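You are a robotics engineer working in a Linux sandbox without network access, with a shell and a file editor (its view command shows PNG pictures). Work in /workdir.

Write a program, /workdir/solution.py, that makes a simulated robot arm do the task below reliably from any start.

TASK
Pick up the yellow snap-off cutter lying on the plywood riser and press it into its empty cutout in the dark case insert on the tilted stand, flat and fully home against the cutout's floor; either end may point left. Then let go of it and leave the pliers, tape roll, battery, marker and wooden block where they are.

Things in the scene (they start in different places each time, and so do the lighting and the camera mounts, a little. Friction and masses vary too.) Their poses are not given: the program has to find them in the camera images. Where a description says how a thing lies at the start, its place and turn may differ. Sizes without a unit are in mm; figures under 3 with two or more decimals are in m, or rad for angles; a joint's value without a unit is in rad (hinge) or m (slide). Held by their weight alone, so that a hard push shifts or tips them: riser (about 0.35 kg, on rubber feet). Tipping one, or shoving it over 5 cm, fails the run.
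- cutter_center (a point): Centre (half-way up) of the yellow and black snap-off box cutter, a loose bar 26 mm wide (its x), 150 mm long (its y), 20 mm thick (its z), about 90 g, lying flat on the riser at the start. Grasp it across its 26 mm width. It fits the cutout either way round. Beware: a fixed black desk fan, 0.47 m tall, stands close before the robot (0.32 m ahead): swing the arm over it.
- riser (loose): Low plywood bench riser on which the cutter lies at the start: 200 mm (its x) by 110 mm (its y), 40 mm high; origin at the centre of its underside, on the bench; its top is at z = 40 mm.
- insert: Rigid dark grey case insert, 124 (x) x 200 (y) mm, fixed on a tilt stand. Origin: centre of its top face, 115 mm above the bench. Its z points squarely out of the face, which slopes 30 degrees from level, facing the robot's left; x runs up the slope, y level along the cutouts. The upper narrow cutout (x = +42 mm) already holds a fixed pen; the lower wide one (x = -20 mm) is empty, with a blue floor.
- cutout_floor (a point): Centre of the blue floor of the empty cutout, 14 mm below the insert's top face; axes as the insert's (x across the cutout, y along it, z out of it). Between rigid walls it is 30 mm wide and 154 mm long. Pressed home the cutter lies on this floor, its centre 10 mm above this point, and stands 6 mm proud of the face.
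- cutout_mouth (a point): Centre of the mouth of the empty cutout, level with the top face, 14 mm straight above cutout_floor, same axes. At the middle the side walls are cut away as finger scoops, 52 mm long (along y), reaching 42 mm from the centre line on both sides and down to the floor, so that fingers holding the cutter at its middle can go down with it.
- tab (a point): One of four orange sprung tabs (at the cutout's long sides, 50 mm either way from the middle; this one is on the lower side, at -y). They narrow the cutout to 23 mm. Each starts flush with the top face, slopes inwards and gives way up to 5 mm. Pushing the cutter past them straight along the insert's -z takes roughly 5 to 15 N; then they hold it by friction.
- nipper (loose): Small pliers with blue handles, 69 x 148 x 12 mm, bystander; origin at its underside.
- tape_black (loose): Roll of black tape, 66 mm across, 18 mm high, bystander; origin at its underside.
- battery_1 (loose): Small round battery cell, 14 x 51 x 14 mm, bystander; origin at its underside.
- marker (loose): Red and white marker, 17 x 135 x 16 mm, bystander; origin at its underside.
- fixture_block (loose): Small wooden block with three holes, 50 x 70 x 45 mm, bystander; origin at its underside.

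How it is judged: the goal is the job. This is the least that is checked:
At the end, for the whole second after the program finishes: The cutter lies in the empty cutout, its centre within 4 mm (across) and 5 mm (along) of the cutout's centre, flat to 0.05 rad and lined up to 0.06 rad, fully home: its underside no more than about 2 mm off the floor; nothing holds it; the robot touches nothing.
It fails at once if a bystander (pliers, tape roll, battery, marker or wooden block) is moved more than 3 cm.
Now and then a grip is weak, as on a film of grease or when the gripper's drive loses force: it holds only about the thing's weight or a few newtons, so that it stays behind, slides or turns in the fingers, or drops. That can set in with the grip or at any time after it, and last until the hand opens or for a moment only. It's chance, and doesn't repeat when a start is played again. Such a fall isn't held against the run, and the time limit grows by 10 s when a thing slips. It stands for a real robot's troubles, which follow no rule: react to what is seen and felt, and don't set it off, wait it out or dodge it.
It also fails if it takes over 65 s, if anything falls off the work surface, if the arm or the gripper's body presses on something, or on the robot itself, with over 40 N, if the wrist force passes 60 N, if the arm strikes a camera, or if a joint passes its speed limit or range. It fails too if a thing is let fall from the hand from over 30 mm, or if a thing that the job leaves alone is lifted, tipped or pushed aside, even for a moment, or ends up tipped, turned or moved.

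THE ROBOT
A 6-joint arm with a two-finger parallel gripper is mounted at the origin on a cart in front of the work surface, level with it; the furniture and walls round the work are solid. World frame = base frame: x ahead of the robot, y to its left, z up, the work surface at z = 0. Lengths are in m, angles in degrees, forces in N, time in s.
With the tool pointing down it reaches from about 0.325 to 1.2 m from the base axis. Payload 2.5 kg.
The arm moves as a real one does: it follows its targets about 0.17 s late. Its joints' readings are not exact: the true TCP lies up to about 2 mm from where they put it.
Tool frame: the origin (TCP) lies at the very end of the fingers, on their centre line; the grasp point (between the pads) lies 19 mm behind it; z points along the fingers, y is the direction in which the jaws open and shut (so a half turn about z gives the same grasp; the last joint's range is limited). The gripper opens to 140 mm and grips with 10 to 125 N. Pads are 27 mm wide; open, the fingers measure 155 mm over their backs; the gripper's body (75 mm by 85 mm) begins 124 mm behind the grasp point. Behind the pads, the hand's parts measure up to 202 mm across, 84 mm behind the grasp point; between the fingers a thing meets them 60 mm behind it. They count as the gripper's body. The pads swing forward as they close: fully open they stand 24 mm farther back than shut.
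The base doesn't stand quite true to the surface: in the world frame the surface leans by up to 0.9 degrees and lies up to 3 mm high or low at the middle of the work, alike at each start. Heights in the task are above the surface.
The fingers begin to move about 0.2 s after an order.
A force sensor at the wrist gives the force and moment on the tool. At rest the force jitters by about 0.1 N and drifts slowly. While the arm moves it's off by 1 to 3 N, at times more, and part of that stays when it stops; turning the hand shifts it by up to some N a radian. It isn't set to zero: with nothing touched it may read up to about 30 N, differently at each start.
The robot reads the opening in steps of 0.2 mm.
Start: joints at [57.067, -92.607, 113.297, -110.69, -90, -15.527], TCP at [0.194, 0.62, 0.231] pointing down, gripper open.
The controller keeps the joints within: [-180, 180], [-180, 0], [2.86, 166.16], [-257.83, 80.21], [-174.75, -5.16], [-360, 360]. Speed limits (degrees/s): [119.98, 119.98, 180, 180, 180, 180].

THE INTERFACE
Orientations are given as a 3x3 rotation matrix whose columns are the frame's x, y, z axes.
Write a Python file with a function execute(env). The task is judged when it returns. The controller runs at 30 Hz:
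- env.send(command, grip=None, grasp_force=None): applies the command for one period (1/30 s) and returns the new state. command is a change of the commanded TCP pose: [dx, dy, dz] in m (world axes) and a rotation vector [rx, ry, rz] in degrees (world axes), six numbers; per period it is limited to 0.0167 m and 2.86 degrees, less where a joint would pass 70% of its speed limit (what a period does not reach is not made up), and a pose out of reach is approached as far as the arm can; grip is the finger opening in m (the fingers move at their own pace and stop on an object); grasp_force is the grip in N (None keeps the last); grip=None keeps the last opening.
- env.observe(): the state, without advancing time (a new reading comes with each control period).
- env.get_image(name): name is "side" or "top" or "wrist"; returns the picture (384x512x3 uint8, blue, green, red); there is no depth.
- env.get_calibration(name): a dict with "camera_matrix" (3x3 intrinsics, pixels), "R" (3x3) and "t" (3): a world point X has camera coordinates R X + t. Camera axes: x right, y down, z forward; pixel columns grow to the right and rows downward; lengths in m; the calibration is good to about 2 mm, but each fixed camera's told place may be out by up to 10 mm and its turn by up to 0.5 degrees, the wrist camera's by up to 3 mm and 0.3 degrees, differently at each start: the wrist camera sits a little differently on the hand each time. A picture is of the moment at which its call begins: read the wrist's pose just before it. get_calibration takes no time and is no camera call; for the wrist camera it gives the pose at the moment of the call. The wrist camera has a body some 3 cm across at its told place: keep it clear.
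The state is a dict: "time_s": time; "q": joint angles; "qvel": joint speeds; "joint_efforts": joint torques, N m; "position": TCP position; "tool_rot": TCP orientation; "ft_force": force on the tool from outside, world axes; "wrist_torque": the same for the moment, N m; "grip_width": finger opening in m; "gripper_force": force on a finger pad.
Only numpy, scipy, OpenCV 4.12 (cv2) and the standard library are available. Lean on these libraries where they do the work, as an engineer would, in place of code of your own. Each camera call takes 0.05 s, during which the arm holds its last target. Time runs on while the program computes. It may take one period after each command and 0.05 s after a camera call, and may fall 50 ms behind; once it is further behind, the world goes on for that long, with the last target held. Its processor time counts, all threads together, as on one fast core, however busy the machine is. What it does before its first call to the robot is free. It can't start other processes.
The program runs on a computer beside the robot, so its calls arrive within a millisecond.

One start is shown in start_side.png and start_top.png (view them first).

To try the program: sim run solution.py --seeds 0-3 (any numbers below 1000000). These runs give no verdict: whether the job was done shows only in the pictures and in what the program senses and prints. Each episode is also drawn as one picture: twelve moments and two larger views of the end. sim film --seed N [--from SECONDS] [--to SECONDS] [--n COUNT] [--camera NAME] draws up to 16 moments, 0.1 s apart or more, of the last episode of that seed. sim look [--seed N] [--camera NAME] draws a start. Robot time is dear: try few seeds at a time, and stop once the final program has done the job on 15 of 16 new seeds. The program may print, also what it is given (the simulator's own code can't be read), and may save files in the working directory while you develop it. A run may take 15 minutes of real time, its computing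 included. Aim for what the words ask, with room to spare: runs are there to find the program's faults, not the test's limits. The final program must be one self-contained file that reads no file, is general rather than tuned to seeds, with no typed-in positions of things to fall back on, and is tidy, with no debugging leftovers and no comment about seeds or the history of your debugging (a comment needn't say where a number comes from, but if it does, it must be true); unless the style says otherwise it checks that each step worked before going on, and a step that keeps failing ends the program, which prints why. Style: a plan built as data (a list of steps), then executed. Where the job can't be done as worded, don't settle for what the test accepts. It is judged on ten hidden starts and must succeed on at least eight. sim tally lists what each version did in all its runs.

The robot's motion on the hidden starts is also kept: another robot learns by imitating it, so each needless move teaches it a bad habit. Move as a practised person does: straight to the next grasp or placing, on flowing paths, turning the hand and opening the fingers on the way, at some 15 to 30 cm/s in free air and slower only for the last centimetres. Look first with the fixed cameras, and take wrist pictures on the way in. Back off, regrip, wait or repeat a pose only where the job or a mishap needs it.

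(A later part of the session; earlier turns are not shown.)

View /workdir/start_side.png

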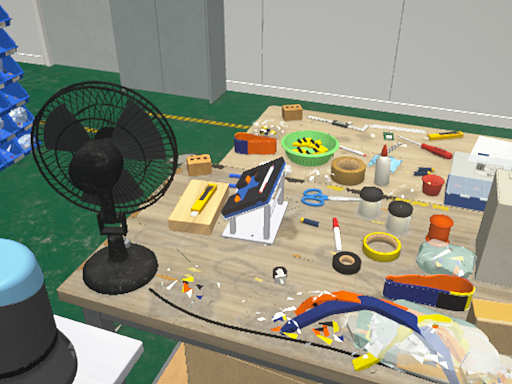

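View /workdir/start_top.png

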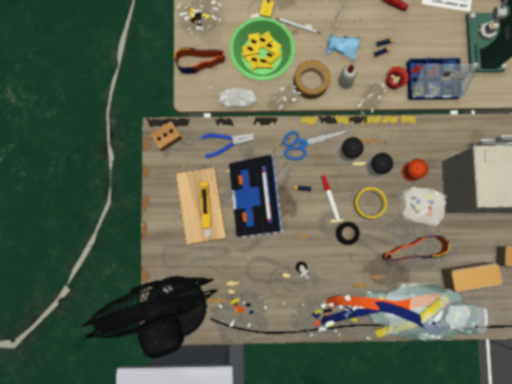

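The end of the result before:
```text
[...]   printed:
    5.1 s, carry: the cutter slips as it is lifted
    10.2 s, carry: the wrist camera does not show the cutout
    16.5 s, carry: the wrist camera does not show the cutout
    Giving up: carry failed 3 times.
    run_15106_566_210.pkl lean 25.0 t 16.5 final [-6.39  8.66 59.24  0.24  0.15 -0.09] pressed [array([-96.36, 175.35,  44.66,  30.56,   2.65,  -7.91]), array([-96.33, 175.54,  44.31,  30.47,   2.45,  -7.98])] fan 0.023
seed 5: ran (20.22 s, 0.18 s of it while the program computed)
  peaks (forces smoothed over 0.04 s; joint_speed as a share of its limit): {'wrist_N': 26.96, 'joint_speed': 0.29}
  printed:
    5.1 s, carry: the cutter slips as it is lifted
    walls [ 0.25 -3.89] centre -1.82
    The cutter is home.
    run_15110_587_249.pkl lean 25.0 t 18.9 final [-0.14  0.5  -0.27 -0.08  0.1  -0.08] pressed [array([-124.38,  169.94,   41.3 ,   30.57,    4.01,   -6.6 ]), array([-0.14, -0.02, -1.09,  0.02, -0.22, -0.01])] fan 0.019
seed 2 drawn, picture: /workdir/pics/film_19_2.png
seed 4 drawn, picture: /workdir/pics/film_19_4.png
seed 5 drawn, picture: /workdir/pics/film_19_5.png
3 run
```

```bash
cd /workdir; python3 an.py 15105;cp m_a.png m_b.png; python3 an.py 15110 | awk '!($1==p && n++>2){print} $1!=p{n=0} {p=$1}' ;cp m_a.png m_c.png; python3 an.py 15106 3.9 5.3 1| awk '!($1==p && n++>2){print} $1!=p{n=0} {p=$1}'
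```

View /workdir/m_a.png

```text
1 0.05 open_p 61 0.92 [ 194.23  619.04  231.03 -107.44    0.02 -180.  ] d [-1.22  0.16  0.2  -0.02  0.    0.04] sd [0.07 0.05 0.17 0.03 0.03 0.03] 6ms
2 2.73 cutter 129 0.99 [534.42   7.22  50.39  -1.69   0.6    0.45] d [ 0.81  0.09 -0.41  0.6   0.45 -0.58] sd [0.29 0.21 0.65 0.44 0.32 0.14] 11ms
2 2.73 cutter 111 0.85 [555.81   6.83  50.99 178.39  -0.53  -0.21] d [-0.99 -0.11  0.19 -0.53 -0.2  -0.51] sd [0.32 0.3  0.94 0.44 0.45 0.17] 12ms
3 2.95 cutter 130 1.00 [534.17   7.53  50.74  -1.61   0.89   0.32] d [-0.26  0.31  0.35  0.3  -0.13  0.08] sd [0.29 0.11 0.52 0.36 0.23 0.1 ] 7ms
4 3.17 cutter 130 1.00 [533.74   8.02  51.17  -1.5    0.91   0.16] d [-0.45  0.49  0.42  0.02 -0.16  0.1 ] sd [0.29 0.05 0.43 0.3  0.18 0.07] 8ms
5 3.38 cutter 130 1.00 [533.7    8.35  51.81  -1.45   0.89   0.06] d [-0.05  0.33  0.63 -0.02 -0.1   0.06] sd [0.24 0.04 0.33 0.28 0.15 0.06] 7ms
6 4.70 cutter 98 1.00 [533.35   7.81  66.64  -1.48   0.91   0.08] d [ 0.22 -0.15  0.89  0.02 -0.05 -0.03] sd [0.22 0.07 0.27 0.35 0.14 0.09] 8ms
6 4.70 cutout 0 0.00 [ 507.94 -196.08  105.    -13.81  -30.      0.  ] d [ 0. -0. -0. -0. -0.  0.] sd [4.02 3.8  3.3  0.72 1.18 1.77] 0ms
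7 5.35 cutter 92 0.94 [525.29 -73.04 152.8   -8.78 -17.81   1.04] d [-0.23  0.03 -0.34 -0.    0.13 -0.05] sd [0.23 0.07 0.28 0.33 0.15 0.08] 8ms
7 5.35 cutout 89 0.80 [ 509.43 -193.67  106.24  -13.44  -30.64    0.43] d [ 0.88  1.71  2.42 -0.64  0.24  0.31] sd [0.29 0.21 0.73 0.25 0.24 0.09] 8ms
8 5.53 cutter 91 0.93 [ 521.58 -108.03  158.54  -11.48  -24.66    0.8 ] d [-0.18  0.02 -0.19  0.02  0.08  0.  ] sd [0.23 0.07 0.28 0.31 0.15 0.07] 8ms
8 5.53 cutout 90 0.85 [ 509.29 -193.76  105.69  -13.58  -30.49    0.45] d [-0.11  0.18 -0.53  0.16  0.09 -0.11] sd [0.24 0.12 0.54 0.2  0.18 0.08] 4ms
9 5.68 cutter 95 0.97 [ 519.31 -134.5   157.37  -12.82  -28.52    0.53] d [ 0.2   0.03  0.19  0.03 -0.06  0.04] sd [0.22 0.06 0.27 0.29 0.14 0.07] 8ms
9 5.68 cutout 58 0.85 [ 509.01 -193.86  104.86  -13.76  -30.31    0.46] d [-0.24  0.28 -0.8   0.18  0.11 -0.16] sd [0.25 0.12 0.55 0.24 0.2  0.09] 4ms
10 5.87 cutter 98 1.00 [ 516.25 -159.75  147.98  -13.48  -30.14    0.47] d [-0.17 -0.02 -0.17 -0.01  0.08 -0.02] sd [0.24 0.06 0.29 0.28 0.15 0.07] 6ms
10 5.87 cutout 58 0.79 [ 508.73 -193.76  104.32  -13.75  -30.06    0.59] d [-0.29  0.3  -0.45  0.25  0.12  0.02] sd [0.24 0.1  0.45 0.22 0.19 0.08] 7ms
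11 6.48 cutter 89 0.91 [ 510.77 -185.92  118.16  -13.72  -30.06    0.57] d [-0.    0.02  0.04  0.   -0.04  0.02] sd [0.23 0.06 0.29 0.27 0.15 0.07] 4ms
11 6.48 cutout 44 0.86 [ 508.34 -193.79  104.15  -13.61  -29.79    0.61] d [-0.37 -0.02 -0.22  0.27 -0.04  0.12] sd [0.27 0.12 0.39 0.21 0.23 0.11] 8ms
12 8.57 cutter 76 0.78 [ 507.36 -196.12   99.79  -13.62  -29.77    0.84] d [-0.49 -0.03 -0.28 -0.    0.24 -0.  ] sd [0.32 0.06 0.36 0.26 0.16 0.07] 8ms
12 8.57 cutter 77 0.79 [ 507.75 -196.08   99.99  -13.62  -29.76    0.67] d [-0.12 -0.01 -0.04  0.01  0.08 -0.01] sd [0.21 0.05 0.24 0.26 0.12 0.06] 4ms
12 8.57 cutter 72 0.73 [ 502.38 -196.57   96.92  -13.6   -29.79    0.29] d [-5.19 -0.01 -3.62 -0.02 -0.31  0.01] sd [0.4  0.08 0.55 0.37 0.3  0.11] 19ms
12 8.57 cutter 65 0.67 [ 503.56 -196.08   98.3   -13.62  -29.8    -0.62] d [-4.55 -0.03 -0.89 -0.03 13.79 -0.01] sd [0.58 0.08 0.46 0.36 0.32 0.13] 17ms
12 8.57 cutter 77 0.78 [ 505.9  -196.5    98.52  -13.59  -29.79    1.48] d [ -1.29  -0.02  -2.16  -0.02 -14.13   0.01] sd [0.32 0.08 0.63 0.36 0.23 0.1 ] 12ms
13 15.22 cutter 113 0.87 [ 507.16 -195.2    99.9   -13.78  -29.68    0.86] d [-0.79  0.66  0.26  0.08  0.27 -0.14] sd [0.25 0.05 0.3  0.26 0.14 0.07] 7ms
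1 0.05 open_p 66 1.00 [ 195.73  623.12  230.38 -107.44    0.02  180.  ] d [ 3.13  0.36  0.82 -0.02 -0.    0.03] sd [0.07 0.05 0.17 0.03 0.03 0.03] 11ms
2 3.10 cutter 92 0.79 [491.36 -61.69  48.94 -17.66   0.42  -1.5 ] d [ 3.96 -0.07 -1.86  0.43 -1.5   0.63] sd [0.4  0.3  1.17 0.46 0.58 0.18] 15ms
2 3.10 cutter 94 0.83 [517.75 -69.56  51.68 161.87  -0.55   0.02] d [-10.28  -0.74   0.88  -0.55   0.02   0.16] sd [0.77 0.29 1.18 0.43 0.67 0.19] 12ms
3 3.32 cutter 99 0.76 [492.21 -61.72  49.59 -17.58   0.74  -2.77] d [ 0.83  0.23  0.63  0.32 -1.27  0.07] sd [0.42 0.12 0.77 0.37 0.42 0.11] 8ms
4 3.50 cutter 109 0.84 [492.65 -61.89  49.77 -17.74   0.85  -3.61] d [ 0.49 -0.02  0.16  0.1  -0.84 -0.17] sd [0.4  0.06 0.59 0.31 0.24 0.08] 10ms
5 3.75 cutter 111 0.85 [492.58 -61.97  50.22 -17.97   0.8   -3.48] d [-0.02 -0.09  0.46 -0.06  0.12 -0.23] sd [0.35 0.05 0.44 0.3  0.17 0.07] 8ms
6 5.07 cutter 80 0.81 [492.15 -62.2   64.39 -18.13   0.87  -3.02] d [-0.14 -0.09  0.19  0.06  0.39 -0.16] sd [0.32 0.07 0.39 0.35 0.17 0.1 ] 12ms
6 5.07 cutter 80 0.81 [492.18 -62.21  64.43 -18.13   0.87  -3.04] d [-0.1  -0.09  0.23  0.06  0.38 -0.16] sd [0.31 0.07 0.38 0.35 0.17 0.1 ] 8ms
6 5.07 cutter 80 0.81 [492.04 -62.15  64.24 -18.14   0.89  -2.95] d [-0.26 -0.08  0.04  0.08  0.47 -0.17] sd [0.35 0.08 0.43 0.41 0.19 0.1 ] 12ms
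6 5.07 cutter 54 0.58 [478.13 -57.47  60.94 -18.23   0.95  -8.64] d [-15.22   0.03   1.62   0.08   9.77  -0.29] sd [0.55 0.12 1.28 0.43 1.07 0.17] 12ms
7 6.72 cutter 130 1.00 [492.   -62.16  51.77 -17.74   0.85   0.16] d [ 0.59 -0.18 -0.54  0.37 -2.02  0.02] sd [0.18 0.04 0.27 0.43 0.16 0.06] 16ms
7 6.72 cutter 111 0.85 [487.62 -60.72  50.32 -17.76   0.92  -2.83] d [28.79 -0.86 39.52  0.92 -2.83  0.09] sd [0.31 0.05 0.39 0.48 0.17 0.06] 16ms
7 6.72 cutter 22 0.28 [453.89 -51.38  15.22  54.83  86.33 -65.82] d [-6.18  5.22  1.52 -1.3   6.89  3.44] sd [1.93 2.64 0.14 1.15 0.26 1.22] 12ms
7 6.72 cutter 51 0.64 [ 473.72  -56.13   42.67  162.21   -0.65 -169.33] d [ 14.15   0.76 -33.47   0.66  10.67  -0.02] sd [0.44 0.13 0.57 1.08 0.22 0.15] 12ms
8 7.85 cutter 100 1.00 [491.91 -62.36  66.11 -17.8    0.85   0.2 ] d [ 0.2  -0.15  0.26 -0.   -0.05 -0.05] sd [0.2  0.07 0.26 0.35 0.15 0.09] 7ms
8 7.85 cutout 0 0.00 [ 583.86 -247.4   105.    -10.42  -30.      0.  ] d [ 0.  0.  0. -0.  0.  0.] sd [4.02 3.8  3.3  0.72 1.18 1.77] 0ms
9 8.53 cutter 100 1.00 [ 540.89 -136.12  153.26  -13.27  -18.6    -0.03] d [-0.3   0.04 -0.49  0.04  0.32 -0.  ] sd [0.19 0.06 0.25 0.32 0.14 0.07] 4ms
9 8.53 cutout 55 0.87 [ 587.37 -247.6   104.26   -9.28  -29.53   -0.17] d [ 3.49  0.74 -0.42  0.47 -0.74  0.99] sd [0.32 0.25 0.95 0.43 0.35 0.18] 8ms
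10 8.72 cutter 99 0.99 [ 559.74 -166.26  158.3   -11.58  -24.98    0.07] d [-0.17  0.04 -0.15  0.04  0.07 -0.04] sd [0.19 0.06 0.25 0.29 0.14 0.07] 8ms
10 8.72 cutout 76 0.89 [ 587.88 -248.08  104.13   -9.52  -29.36    0.45] d [ 0.58 -0.27 -0.31  0.17  0.75 -0.21] sd [0.26 0.1  0.66 0.3  0.21 0.09] 4ms
11 8.87 cutter 98 0.98 [ 574.43 -190.22  156.47  -10.27  -28.09   -0.02] d [ 0.23  0.04  0.22  0.03 -0.05 -0.01] sd [0.19 0.06 0.25 0.27 0.14 0.06] 7ms
11 8.87 cutout 53 0.85 [ 587.93 -248.37  104.05   -9.56  -29.43    0.6 ] d [ 0.1  -0.2  -0.2  -0.06  0.17 -0.03] sd [0.26 0.11 0.59 0.31 0.19 0.09] 4ms
12 9.05 cutter 100 1.00 [ 585.72 -214.38  146.81   -9.73  -29.28    0.28] d [-0.24 -0.04 -0.28 -0.02  0.09 -0.03] sd [0.19 0.06 0.25 0.26 0.14 0.06] 8ms
12 9.05 cutout 68 0.93 [ 587.47 -248.62  103.97   -9.45  -29.32    0.77] d [-0.41 -0.25 -0.23  0.11  0.11  0.1 ] sd [0.21 0.1  0.44 0.24 0.18 0.08] 4ms
13 9.67 cutter 95 0.95 [ 588.95 -240.86  117.82   -9.45  -29.34    0.77] d [ 0.01  0.02  0.02 -0.02  0.    0.01] sd [0.19 0.05 0.26 0.25 0.14 0.07] 4ms
13 9.67 cutout 45 0.88 [ 587.14 -249.1   103.65   -9.35  -29.3     0.76] d [-0.24 -0.31 -0.53  0.01 -0.05  0.08] sd [0.25 0.12 0.38 0.21 0.23 0.11] 8ms
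14 11.85 cutter 90 0.90 [ 586.53 -251.54   99.22   -9.36  -29.28    0.53] d [-0.26 -0.01 -0.05  0.01 -0.2  -0.02] sd [0.26 0.05 0.31 0.24 0.15 0.06] 4ms
15 18.40 cutter 119 0.92 [ 586.68 -250.7    99.69   -9.44  -29.38    0.82] d [-0.    0.52  0.83 -0.1   0.32 -0.07] sd [0.25 0.04 0.3  0.25 0.15 0.06] 7ms
1 0.05 open_p 66 1.00 [ 194.63  621.75  229.39 -107.39   -0.01  180.  ] d [ 1.48 -0.29  1.83  0.01 -0.   -0.02] sd [0.07 0.05 0.16 0.03 0.03 0.03] 8ms
2 3.20 cutter 72 0.62 [515.78 -19.48  53.24 -22.7    0.37  -0.02] d [-0.    1.28  2.44  0.37 -0.02  0.03] sd [4.   0.25 1.21 0.46 0.68 0.18] 16ms
2 3.20 cutter 74 0.64 [535.35 -27.66  53.32 157.29  -0.41  -0.03] d [-0.   -1.3   2.52 -0.41 -0.03  0.01] sd [4.   0.25 1.19 0.45 0.68 0.18] 12ms
3 3.42 cutter 72 0.55 [512.25 -18.33  53.95 -22.77   0.68   0.19] d [-3.7  -0.29  0.71  0.31  0.2  -0.07] sd [0.52 0.13 0.91 0.39 0.64 0.14] 12ms
4 3.60 cutter 84 0.65 [517.8  -21.23  52.83 -22.7    0.63  -0.19] d [ 2.54 -0.83 -0.41  0.25 -0.17 -0.01] sd [0.48 0.07 0.79 0.36 0.59 0.1 ] 12ms
5 3.85 cutter 88 0.68 [517.6  -21.48  52.9  -22.74   0.76  -0.22] d [-0.09 -0.31  0.08  0.13 -0.03 -0.04] sd [0.4  0.05 0.57 0.33 0.53 0.07] 8ms
6 5.13 cutter 57 0.58 [517.33 -21.75  66.86 -22.65   0.77  -0.2 ] d [ 0.06 -0.04  0.01  0.03 -0.04  0.09] sd [0.36 0.09 0.65 0.36 0.53 0.11] 8ms
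6 5.13 cutter 57 0.58 [517.32 -21.75  66.87 -22.65   0.77  -0.18] d [ 0.06 -0.03  0.01  0.04 -0.03  0.09] sd [0.34 0.09 0.62 0.36 0.46 0.11] 8ms
6 5.13 cutter 73 0.73 [519.35 -22.47  63.43 -22.73   0.83  -5.33] d [ 2.19  0.04 -3.43  0.09 -5.17 -0.  ] sd [0.4  0.09 0.47 0.42 0.18 0.11] 11ms
6 5.13 cutter 68 0.71 [509.51 -18.23  58.6  -22.75   0.81 -10.25] d [-10.37   0.08  -5.75   0.06   4.91  -0.03] sd [0.52 0.13 0.4  0.44 0.2  0.16] 15ms
7 7.48 cutter 130 1.00 [516.12 -19.62  52.92 -22.69   1.18   0.28] d [ 0.35 -0.03  0.38  0.61 -0.27 -0.05] sd [0.18 0.04 0.25 0.42 0.15 0.06] 20ms
7 7.48 cutter 111 0.85 [511.79 -17.78  51.32 -22.71   1.07  -2.59] d [31.19 -1.25 40.52  1.07 -2.59 -0.13] sd [0.31 0.06 0.39 0.49 0.17 0.07] 14ms
7 7.48 cutter 20 0.25 [478.04  -4.98  15.3   38.14  86.84 -53.92] d [-4.88  5.3   1.61 -1.71  6.83  2.66] sd [1.93 2.62 0.16 1.21 0.28 1.23] 16ms
7 7.48 cutter 50 0.62 [ 497.83  -11.83   43.19  157.36   -0.91 -169.75] d [ 16.02   1.13 -33.99   0.91  10.25   0.12] sd [0.43 0.14 0.56 1.08 0.22 0.16] 8ms
8 8.74 cutter 100 1.00 [515.76 -19.75  66.72 -22.65   1.23   0.34] d [-0.01  0.04 -0.24  0.06 -0.    0.04] sd [0.21 0.07 0.27 0.35 0.15 0.09] 4ms
8 8.74 cutout 0 0.00 [ 566.29 -210.2   105.    -14.41  -30.      0.  ] d [-0.  0. -0.  0.  0.  0.] sd [4.02 3.8  3.3  0.72 1.18 1.77] 0ms
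9 9.36 cutter 100 1.00 [542.6  -88.66 150.58 -18.02 -16.49  -0.21] d [-0.19  0.1  -0.26  0.11  0.14  0.06] sd [0.2  0.06 0.26 0.32 0.14 0.07] 8ms
9 9.36 cutout 14 0.16 [ 566.02 -211.29  105.6   -13.87  -30.02    0.07] d [ 0.01 -1.28 -0.04 -0.02 -0.2   0.46] sd [4.02 0.83 3.3  0.71 0.93 0.53] 8ms
10 9.54 cutter 100 1.00 [ 554.17 -121.6   157.7   -16.13  -23.7    -0.02] d [-0.24 -0.04 -0.3  -0.01  0.14 -0.01] sd [0.2  0.06 0.26 0.3  0.14 0.07] 6ms
10 9.54 cutout 14 0.16 [ 565.97 -211.53  105.72  -13.72  -30.02    0.09] d [ 0.02 -1.55 -0.06 -0.02 -0.26  0.6 ] sd [4.02 0.81 3.3  0.71 0.93 0.6 ] 12ms
11 9.72 cutter 100 1.00 [ 564.34 -154.02  156.07  -14.87  -28.37    0.07] d [ 0.08  0.01  0.09  0.    0.01 -0.02] sd [0.19 0.06 0.25 0.28 0.14 0.07] 4ms
11 9.72 cutout 14 0.19 [ 565.87 -211.9   105.89  -13.87  -30.03    0.07] d [ 0.02 -1.97 -0.1  -0.03 -0.2   0.47] sd [4.02 0.76 3.3  0.71 0.93 0.6 ] 12ms
12 9.88 cutter 100 1.00 [ 568.81 -174.35  148.68  -14.54  -29.69    0.08] d [-0.04 -0.02 -0.07 -0.04  0.04 -0.02] sd [0.2  0.06 0.26 0.27 0.14 0.06] 7ms
12 9.88 cutout 14 0.20 [ 565.82 -212.13  105.98  -13.75  -30.03    0.08] d [ 0.02 -2.21 -0.15 -0.03 -0.25  0.57] sd [4.02 0.71 3.29 0.71 0.92 0.6 ] 12ms
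13 13.93 cutter 130 1.00 [516.45 -19.85  52.75 -22.61   1.17   0.3 ] d [ 0.72 -0.12  0.61  0.68 -0.03  0.05] sd [0.21 0.04 0.27 0.44 0.15 0.06] 16ms
13 13.93 cutter 111 0.85 [512.18 -18.05  51.29 -22.61   1.1   -2.49] d [33.1  -1.2  40.49  1.1  -2.49  0.  ] sd [0.35 0.06 0.41 0.51 0.17 0.07] 16ms
13 13.93 cutter 22 0.28 [476.21  -4.37  14.97  47.18  86.36 -62.87] d [-5.36  4.97  1.62 -1.46  6.95  3.34] sd [2.09 2.62 0.16 1.2  0.28 1.14] 12ms
13 13.93 cutter 49 0.61 [ 497.83  -11.92   43.43  157.41   -1.1  -169.75] d [ 17.5    1.06 -34.23   1.1   10.25   0.05] sd [0.48 0.14 0.58 1.12 0.22 0.16] 12ms
14 15.06 cutter 101 1.00 [516.13 -20.01  66.63 -22.56   1.18   0.36] d [-0.02  0.   -0.16  0.02 -0.    0.04] sd [0.22 0.07 0.28 0.35 0.15 0.09] 7ms
14 15.06 cutout 0 0.00 [ 566.29 -210.2   105.    -14.41  -30.      0.  ] d [-0.  0. -0.  0.  0.  0.] sd [4.02 3.8  3.3  0.72 1.18 1.77] 0ms
15 15.68 cutter 101 1.00 [542.96 -88.94 150.69 -17.97 -16.57  -0.25] d [-0.03  0.07 -0.15  0.09  0.09  0.06] sd [0.21 0.06 0.27 0.31 0.14 0.07] 8ms
15 15.68 cutout 14 0.16 [ 566.02 -211.29  105.59  -13.82  -30.02    0.08] d [ 0.01 -1.27 -0.04 -0.02 -0.22  0.51] sd [4.02 0.83 3.3  0.71 0.93 0.53] 10ms
16 15.86 cutter 100 0.99 [ 554.37 -121.94  157.71  -16.08  -23.78   -0.02] d [-0.36 -0.   -0.41 -0.03  0.16  0.  ] sd [0.21 0.06 0.26 0.29 0.14 0.07] 8ms
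16 15.86 cutout 14 0.16 [ 565.96 -211.53  105.72  -13.79  -30.02    0.08] d [ 0.01 -1.55 -0.06 -0.02 -0.23  0.54] sd [4.02 0.81 3.3  0.71 0.93 0.59] 12ms
17 16.04 cutter 100 0.99 [ 564.39 -154.34  155.94  -14.83  -28.44    0.1 ] d [ 0.04  0.03  0.01 -0.02  0.02 -0.01] sd [0.2  0.06 0.26 0.27 0.14 0.06] 4ms
17 16.04 cutout 14 0.19 [ 565.87 -211.93  105.91  -13.74  -30.03    0.08] d [ 0.02 -2.   -0.11 -0.03 -0.25  0.58] sd [4.02 0.76 3.3  0.71 0.93 0.6 ] 12ms
18 16.19 cutter 101 1.00 [ 568.84 -174.59  148.51  -14.51  -29.76    0.09] d [-0.   -0.04 -0.04 -0.06  0.02 -0.02] sd [0.2  0.06 0.26 0.26 0.14 0.06] 8ms
18 16.19 cutout 14 0.20 [ 565.81 -212.15  105.99  -13.85  -30.03    0.07] d [ 0.02 -2.23 -0.15 -0.03 -0.21  0.48] sd [4.02 0.7  3.29 0.71 0.92 0.58] 8ms
3.93 [521.35 -22.62  71.48] [528.11 -23.68  90.94] [0. 0. 0.] [0. 0. 0.] 56.1 0
3.97 [520.16 -22.26  68.56] [526.91 -23.63  87.3 ] [ 0.32 -0.88  1.18] [ 0.04  0.05 -0.02] 56.1 0
4.00 [519.04 -21.88  65.88] [525.85 -23.52  83.63] [ 0.46 -1.09  1.37] [ 0.04  0.   -0.01] 56.1 0
4.03 [518.02 -21.52  63.43] [524.54 -23.26  79.83] [ 0.59 -0.51  0.15] [ 0.04  0.01 -0.01] 56.1 0
4.07 [517.1  -21.17  61.23] [523.1  -22.95  76.14] [-0.17  0.43  0.13] [ 0.03  0.02 -0.01] 56.1 0
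4.10 [516.25 -20.85  59.22] [521.72 -22.57  72.69] [ 0.51 -0.15  0.18] [ 0.02  0.02 -0.01] 56.1 0
4.13 [515.49 -20.55  57.45] [520.45 -22.22  69.61] [ 0.28 -0.58  0.34] [ 0.04  0.03 -0.01] 56.1 0
4.17 [514.87 -20.3   55.98] [519.33 -21.84  66.79] [-0.05 -1.33  1.42] [ 0.03  0.05 -0.01] 56.1 0
4.20 [514.28 -20.06  54.6 ] [518.23 -21.49  64.24] [ 0.49 -0.45  0.97] [ 0.04  0.03 -0.02] 56.1 0
4.23 [513.92 -19.91  53.74] [517.36 -21.18  62.02] [ 0.89 -0.31  0.82] [ 0.04  0.04 -0.02] 56.1 0
4.27 [513.61 -19.78  53.01] [516.57 -20.9   60.05] [ 0.26 -0.03  0.28] [ 0.04  0.04 -0.02] 56.1 0
4.30 [513.29 -19.65  52.29] [515.76 -20.59  58.29] [ 0.55 -0.07  0.08] [ 0.04  0.03 -0.01] 56.1 0
4.33 [513.   -19.52  51.59] [515.15 -20.34  56.8 ] [0.48 0.25 0.84] [ 0.05  0.04 -0.02] 56.1 0
4.37 [513.   -19.52  51.59] [514.63 -20.15  55.54] [0.3  0.28 0.93] [ 0.05  0.03 -0.01] 56.1 0
4.40 [513.   -19.52  51.59] [514.17 -19.96  54.48] [ 0.21 -0.01  1.36] [ 0.04  0.04 -0.02] 56.1 0
4.43 [513.   -19.52  51.59] [513.76 -19.82  53.58] [ 0.49 -0.28  1.27] [ 0.04  0.04 -0.01] 56.1 0
4.47 [513.   -19.52  51.59] [513.51 -19.72  52.99] [0.25 0.24 1.12] [ 0.04  0.04 -0.01] 56.1 0
4.50 [513.   -19.52  51.59] [513.31 -19.64  52.53] [0.43 0.1  1.26] [ 0.05  0.04 -0.02] 56.1 0
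4.53 [513.   -19.52  51.59] [513.18 -19.6   52.22] [0.58 0.13 1.3 ] [ 0.05  0.04 -0.02] 56.1 0
4.57 [513.   -19.52  51.59] [513.15 -19.56  52.02] [0.41 0.36 1.25] [ 0.03  0.04 -0.02] 50.2 0
4.60 [513.   -19.52  51.59] [513.07 -19.54  51.9 ] [0.41 0.14 1.3 ] [ 0.05  0.02 -0.01] 41.9 0
4.63 [513.   -19.52  51.59] [513.05 -19.54  51.79] [0.6  0.15 1.56] [ 0.05  0.04 -0.01] 33.7 0
4.67 [513.   -19.52  51.59] [513.04 -19.52  51.74] [-0.54 -5.51  9.02] [-0.72  1.21  0.46] 25.4 7
4.70 [513.   -19.52  51.59] [513.31 -19.69  52.03] [-1.84  0.14 12.43] [0.69 2.29 0.07] 22.7 60
4.73 [513.   -19.52  51.59] [513.25 -19.64  52.03] [-1.04  0.05 11.65] [0.61 1.9  0.04] 22.7 60
4.77 [513.   -19.52  51.59] [513.23 -19.64  52.  ] [-1.26 -0.   12.05] [0.68 2.   0.04] 22.7 60
4.80 [513.   -19.53  52.39] [513.25 -19.65  52.01] [-1.27 -0.03 12.08] [0.67 2.02 0.04] 22.7 60
4.83 [513.   -19.53  53.41] [513.27 -19.64  52.02] [-0.79 -0.08 10.57] [0.55 1.7  0.03] 22.7 60
4.87 [513.   -19.53  55.11] [513.21 -19.62  52.14] [ 0.7  -0.46  3.7 ] [-0.02  0.32  0.03] 22.7 59
4.90 [513.   -19.54  57.38] [513.1  -19.58  52.33] [ 0.67  0.11 -0.12] [-0.02 -0.12 -0.02] 22.7 59
4.93 [513.01 -19.57  60.21] [512.96 -19.51  52.83] [ 0.28  0.19 -0.1 ] [-0.02 -0.12 -0.02] 22.7 59
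4.97 [513.05 -19.65  63.58] [512.87 -19.47  53.79] [ 0.02  0.29 -0.31] [-0.03 -0.13 -0.02] 22.7 59
5.00 [513.11 -19.8   67.53] [512.8  -19.43  55.19] [ 0.43  0.36 -0.21] [-0.02 -0.13 -0.02] 22.7 59
5.03 [513.24 -20.1   72.01] [512.8  -19.47  57.13] [ 0.25  0.37 -0.61] [-0.02 -0.13 -0.02] 22.7 59
5.07 [513.45 -20.61  77.03] [512.8  -19.53  59.53] [ 0.21  1.08 -0.9 ] [-0.01 -0.12 -0.02] 22.7 59
5.10 [513.8  -21.45  82.58] [512.86 -19.65  62.49] [ 0.68  0.94 -0.75] [-0.01 -0.13 -0.02] 22.7 59
5.13 [514.33 -22.73  88.58] [512.91 -19.85  65.96] [ 0.62  1.02 -0.31] [-0.01 -0.12 -0.03] 22.7 59
5.22 [513.48 -21.    75.01] [513.57 -20.98  76.31] [ 1.29 -0.11  1.17] [ 0.02 -0.02 -0.03] 22.7 59
5.25 [513.4  -20.95  75.61] [514.06 -21.53  79.48] [ 1.23 -0.39  4.4 ] [0.07 0.19 0.01] 22.7 59
5.28 [512.49 -20.4   75.83] [514.63 -21.82  80.4 ] [ 1.31 -0.35  3.32] [ 0.01 -0.06 -0.02] 22.7 59
```

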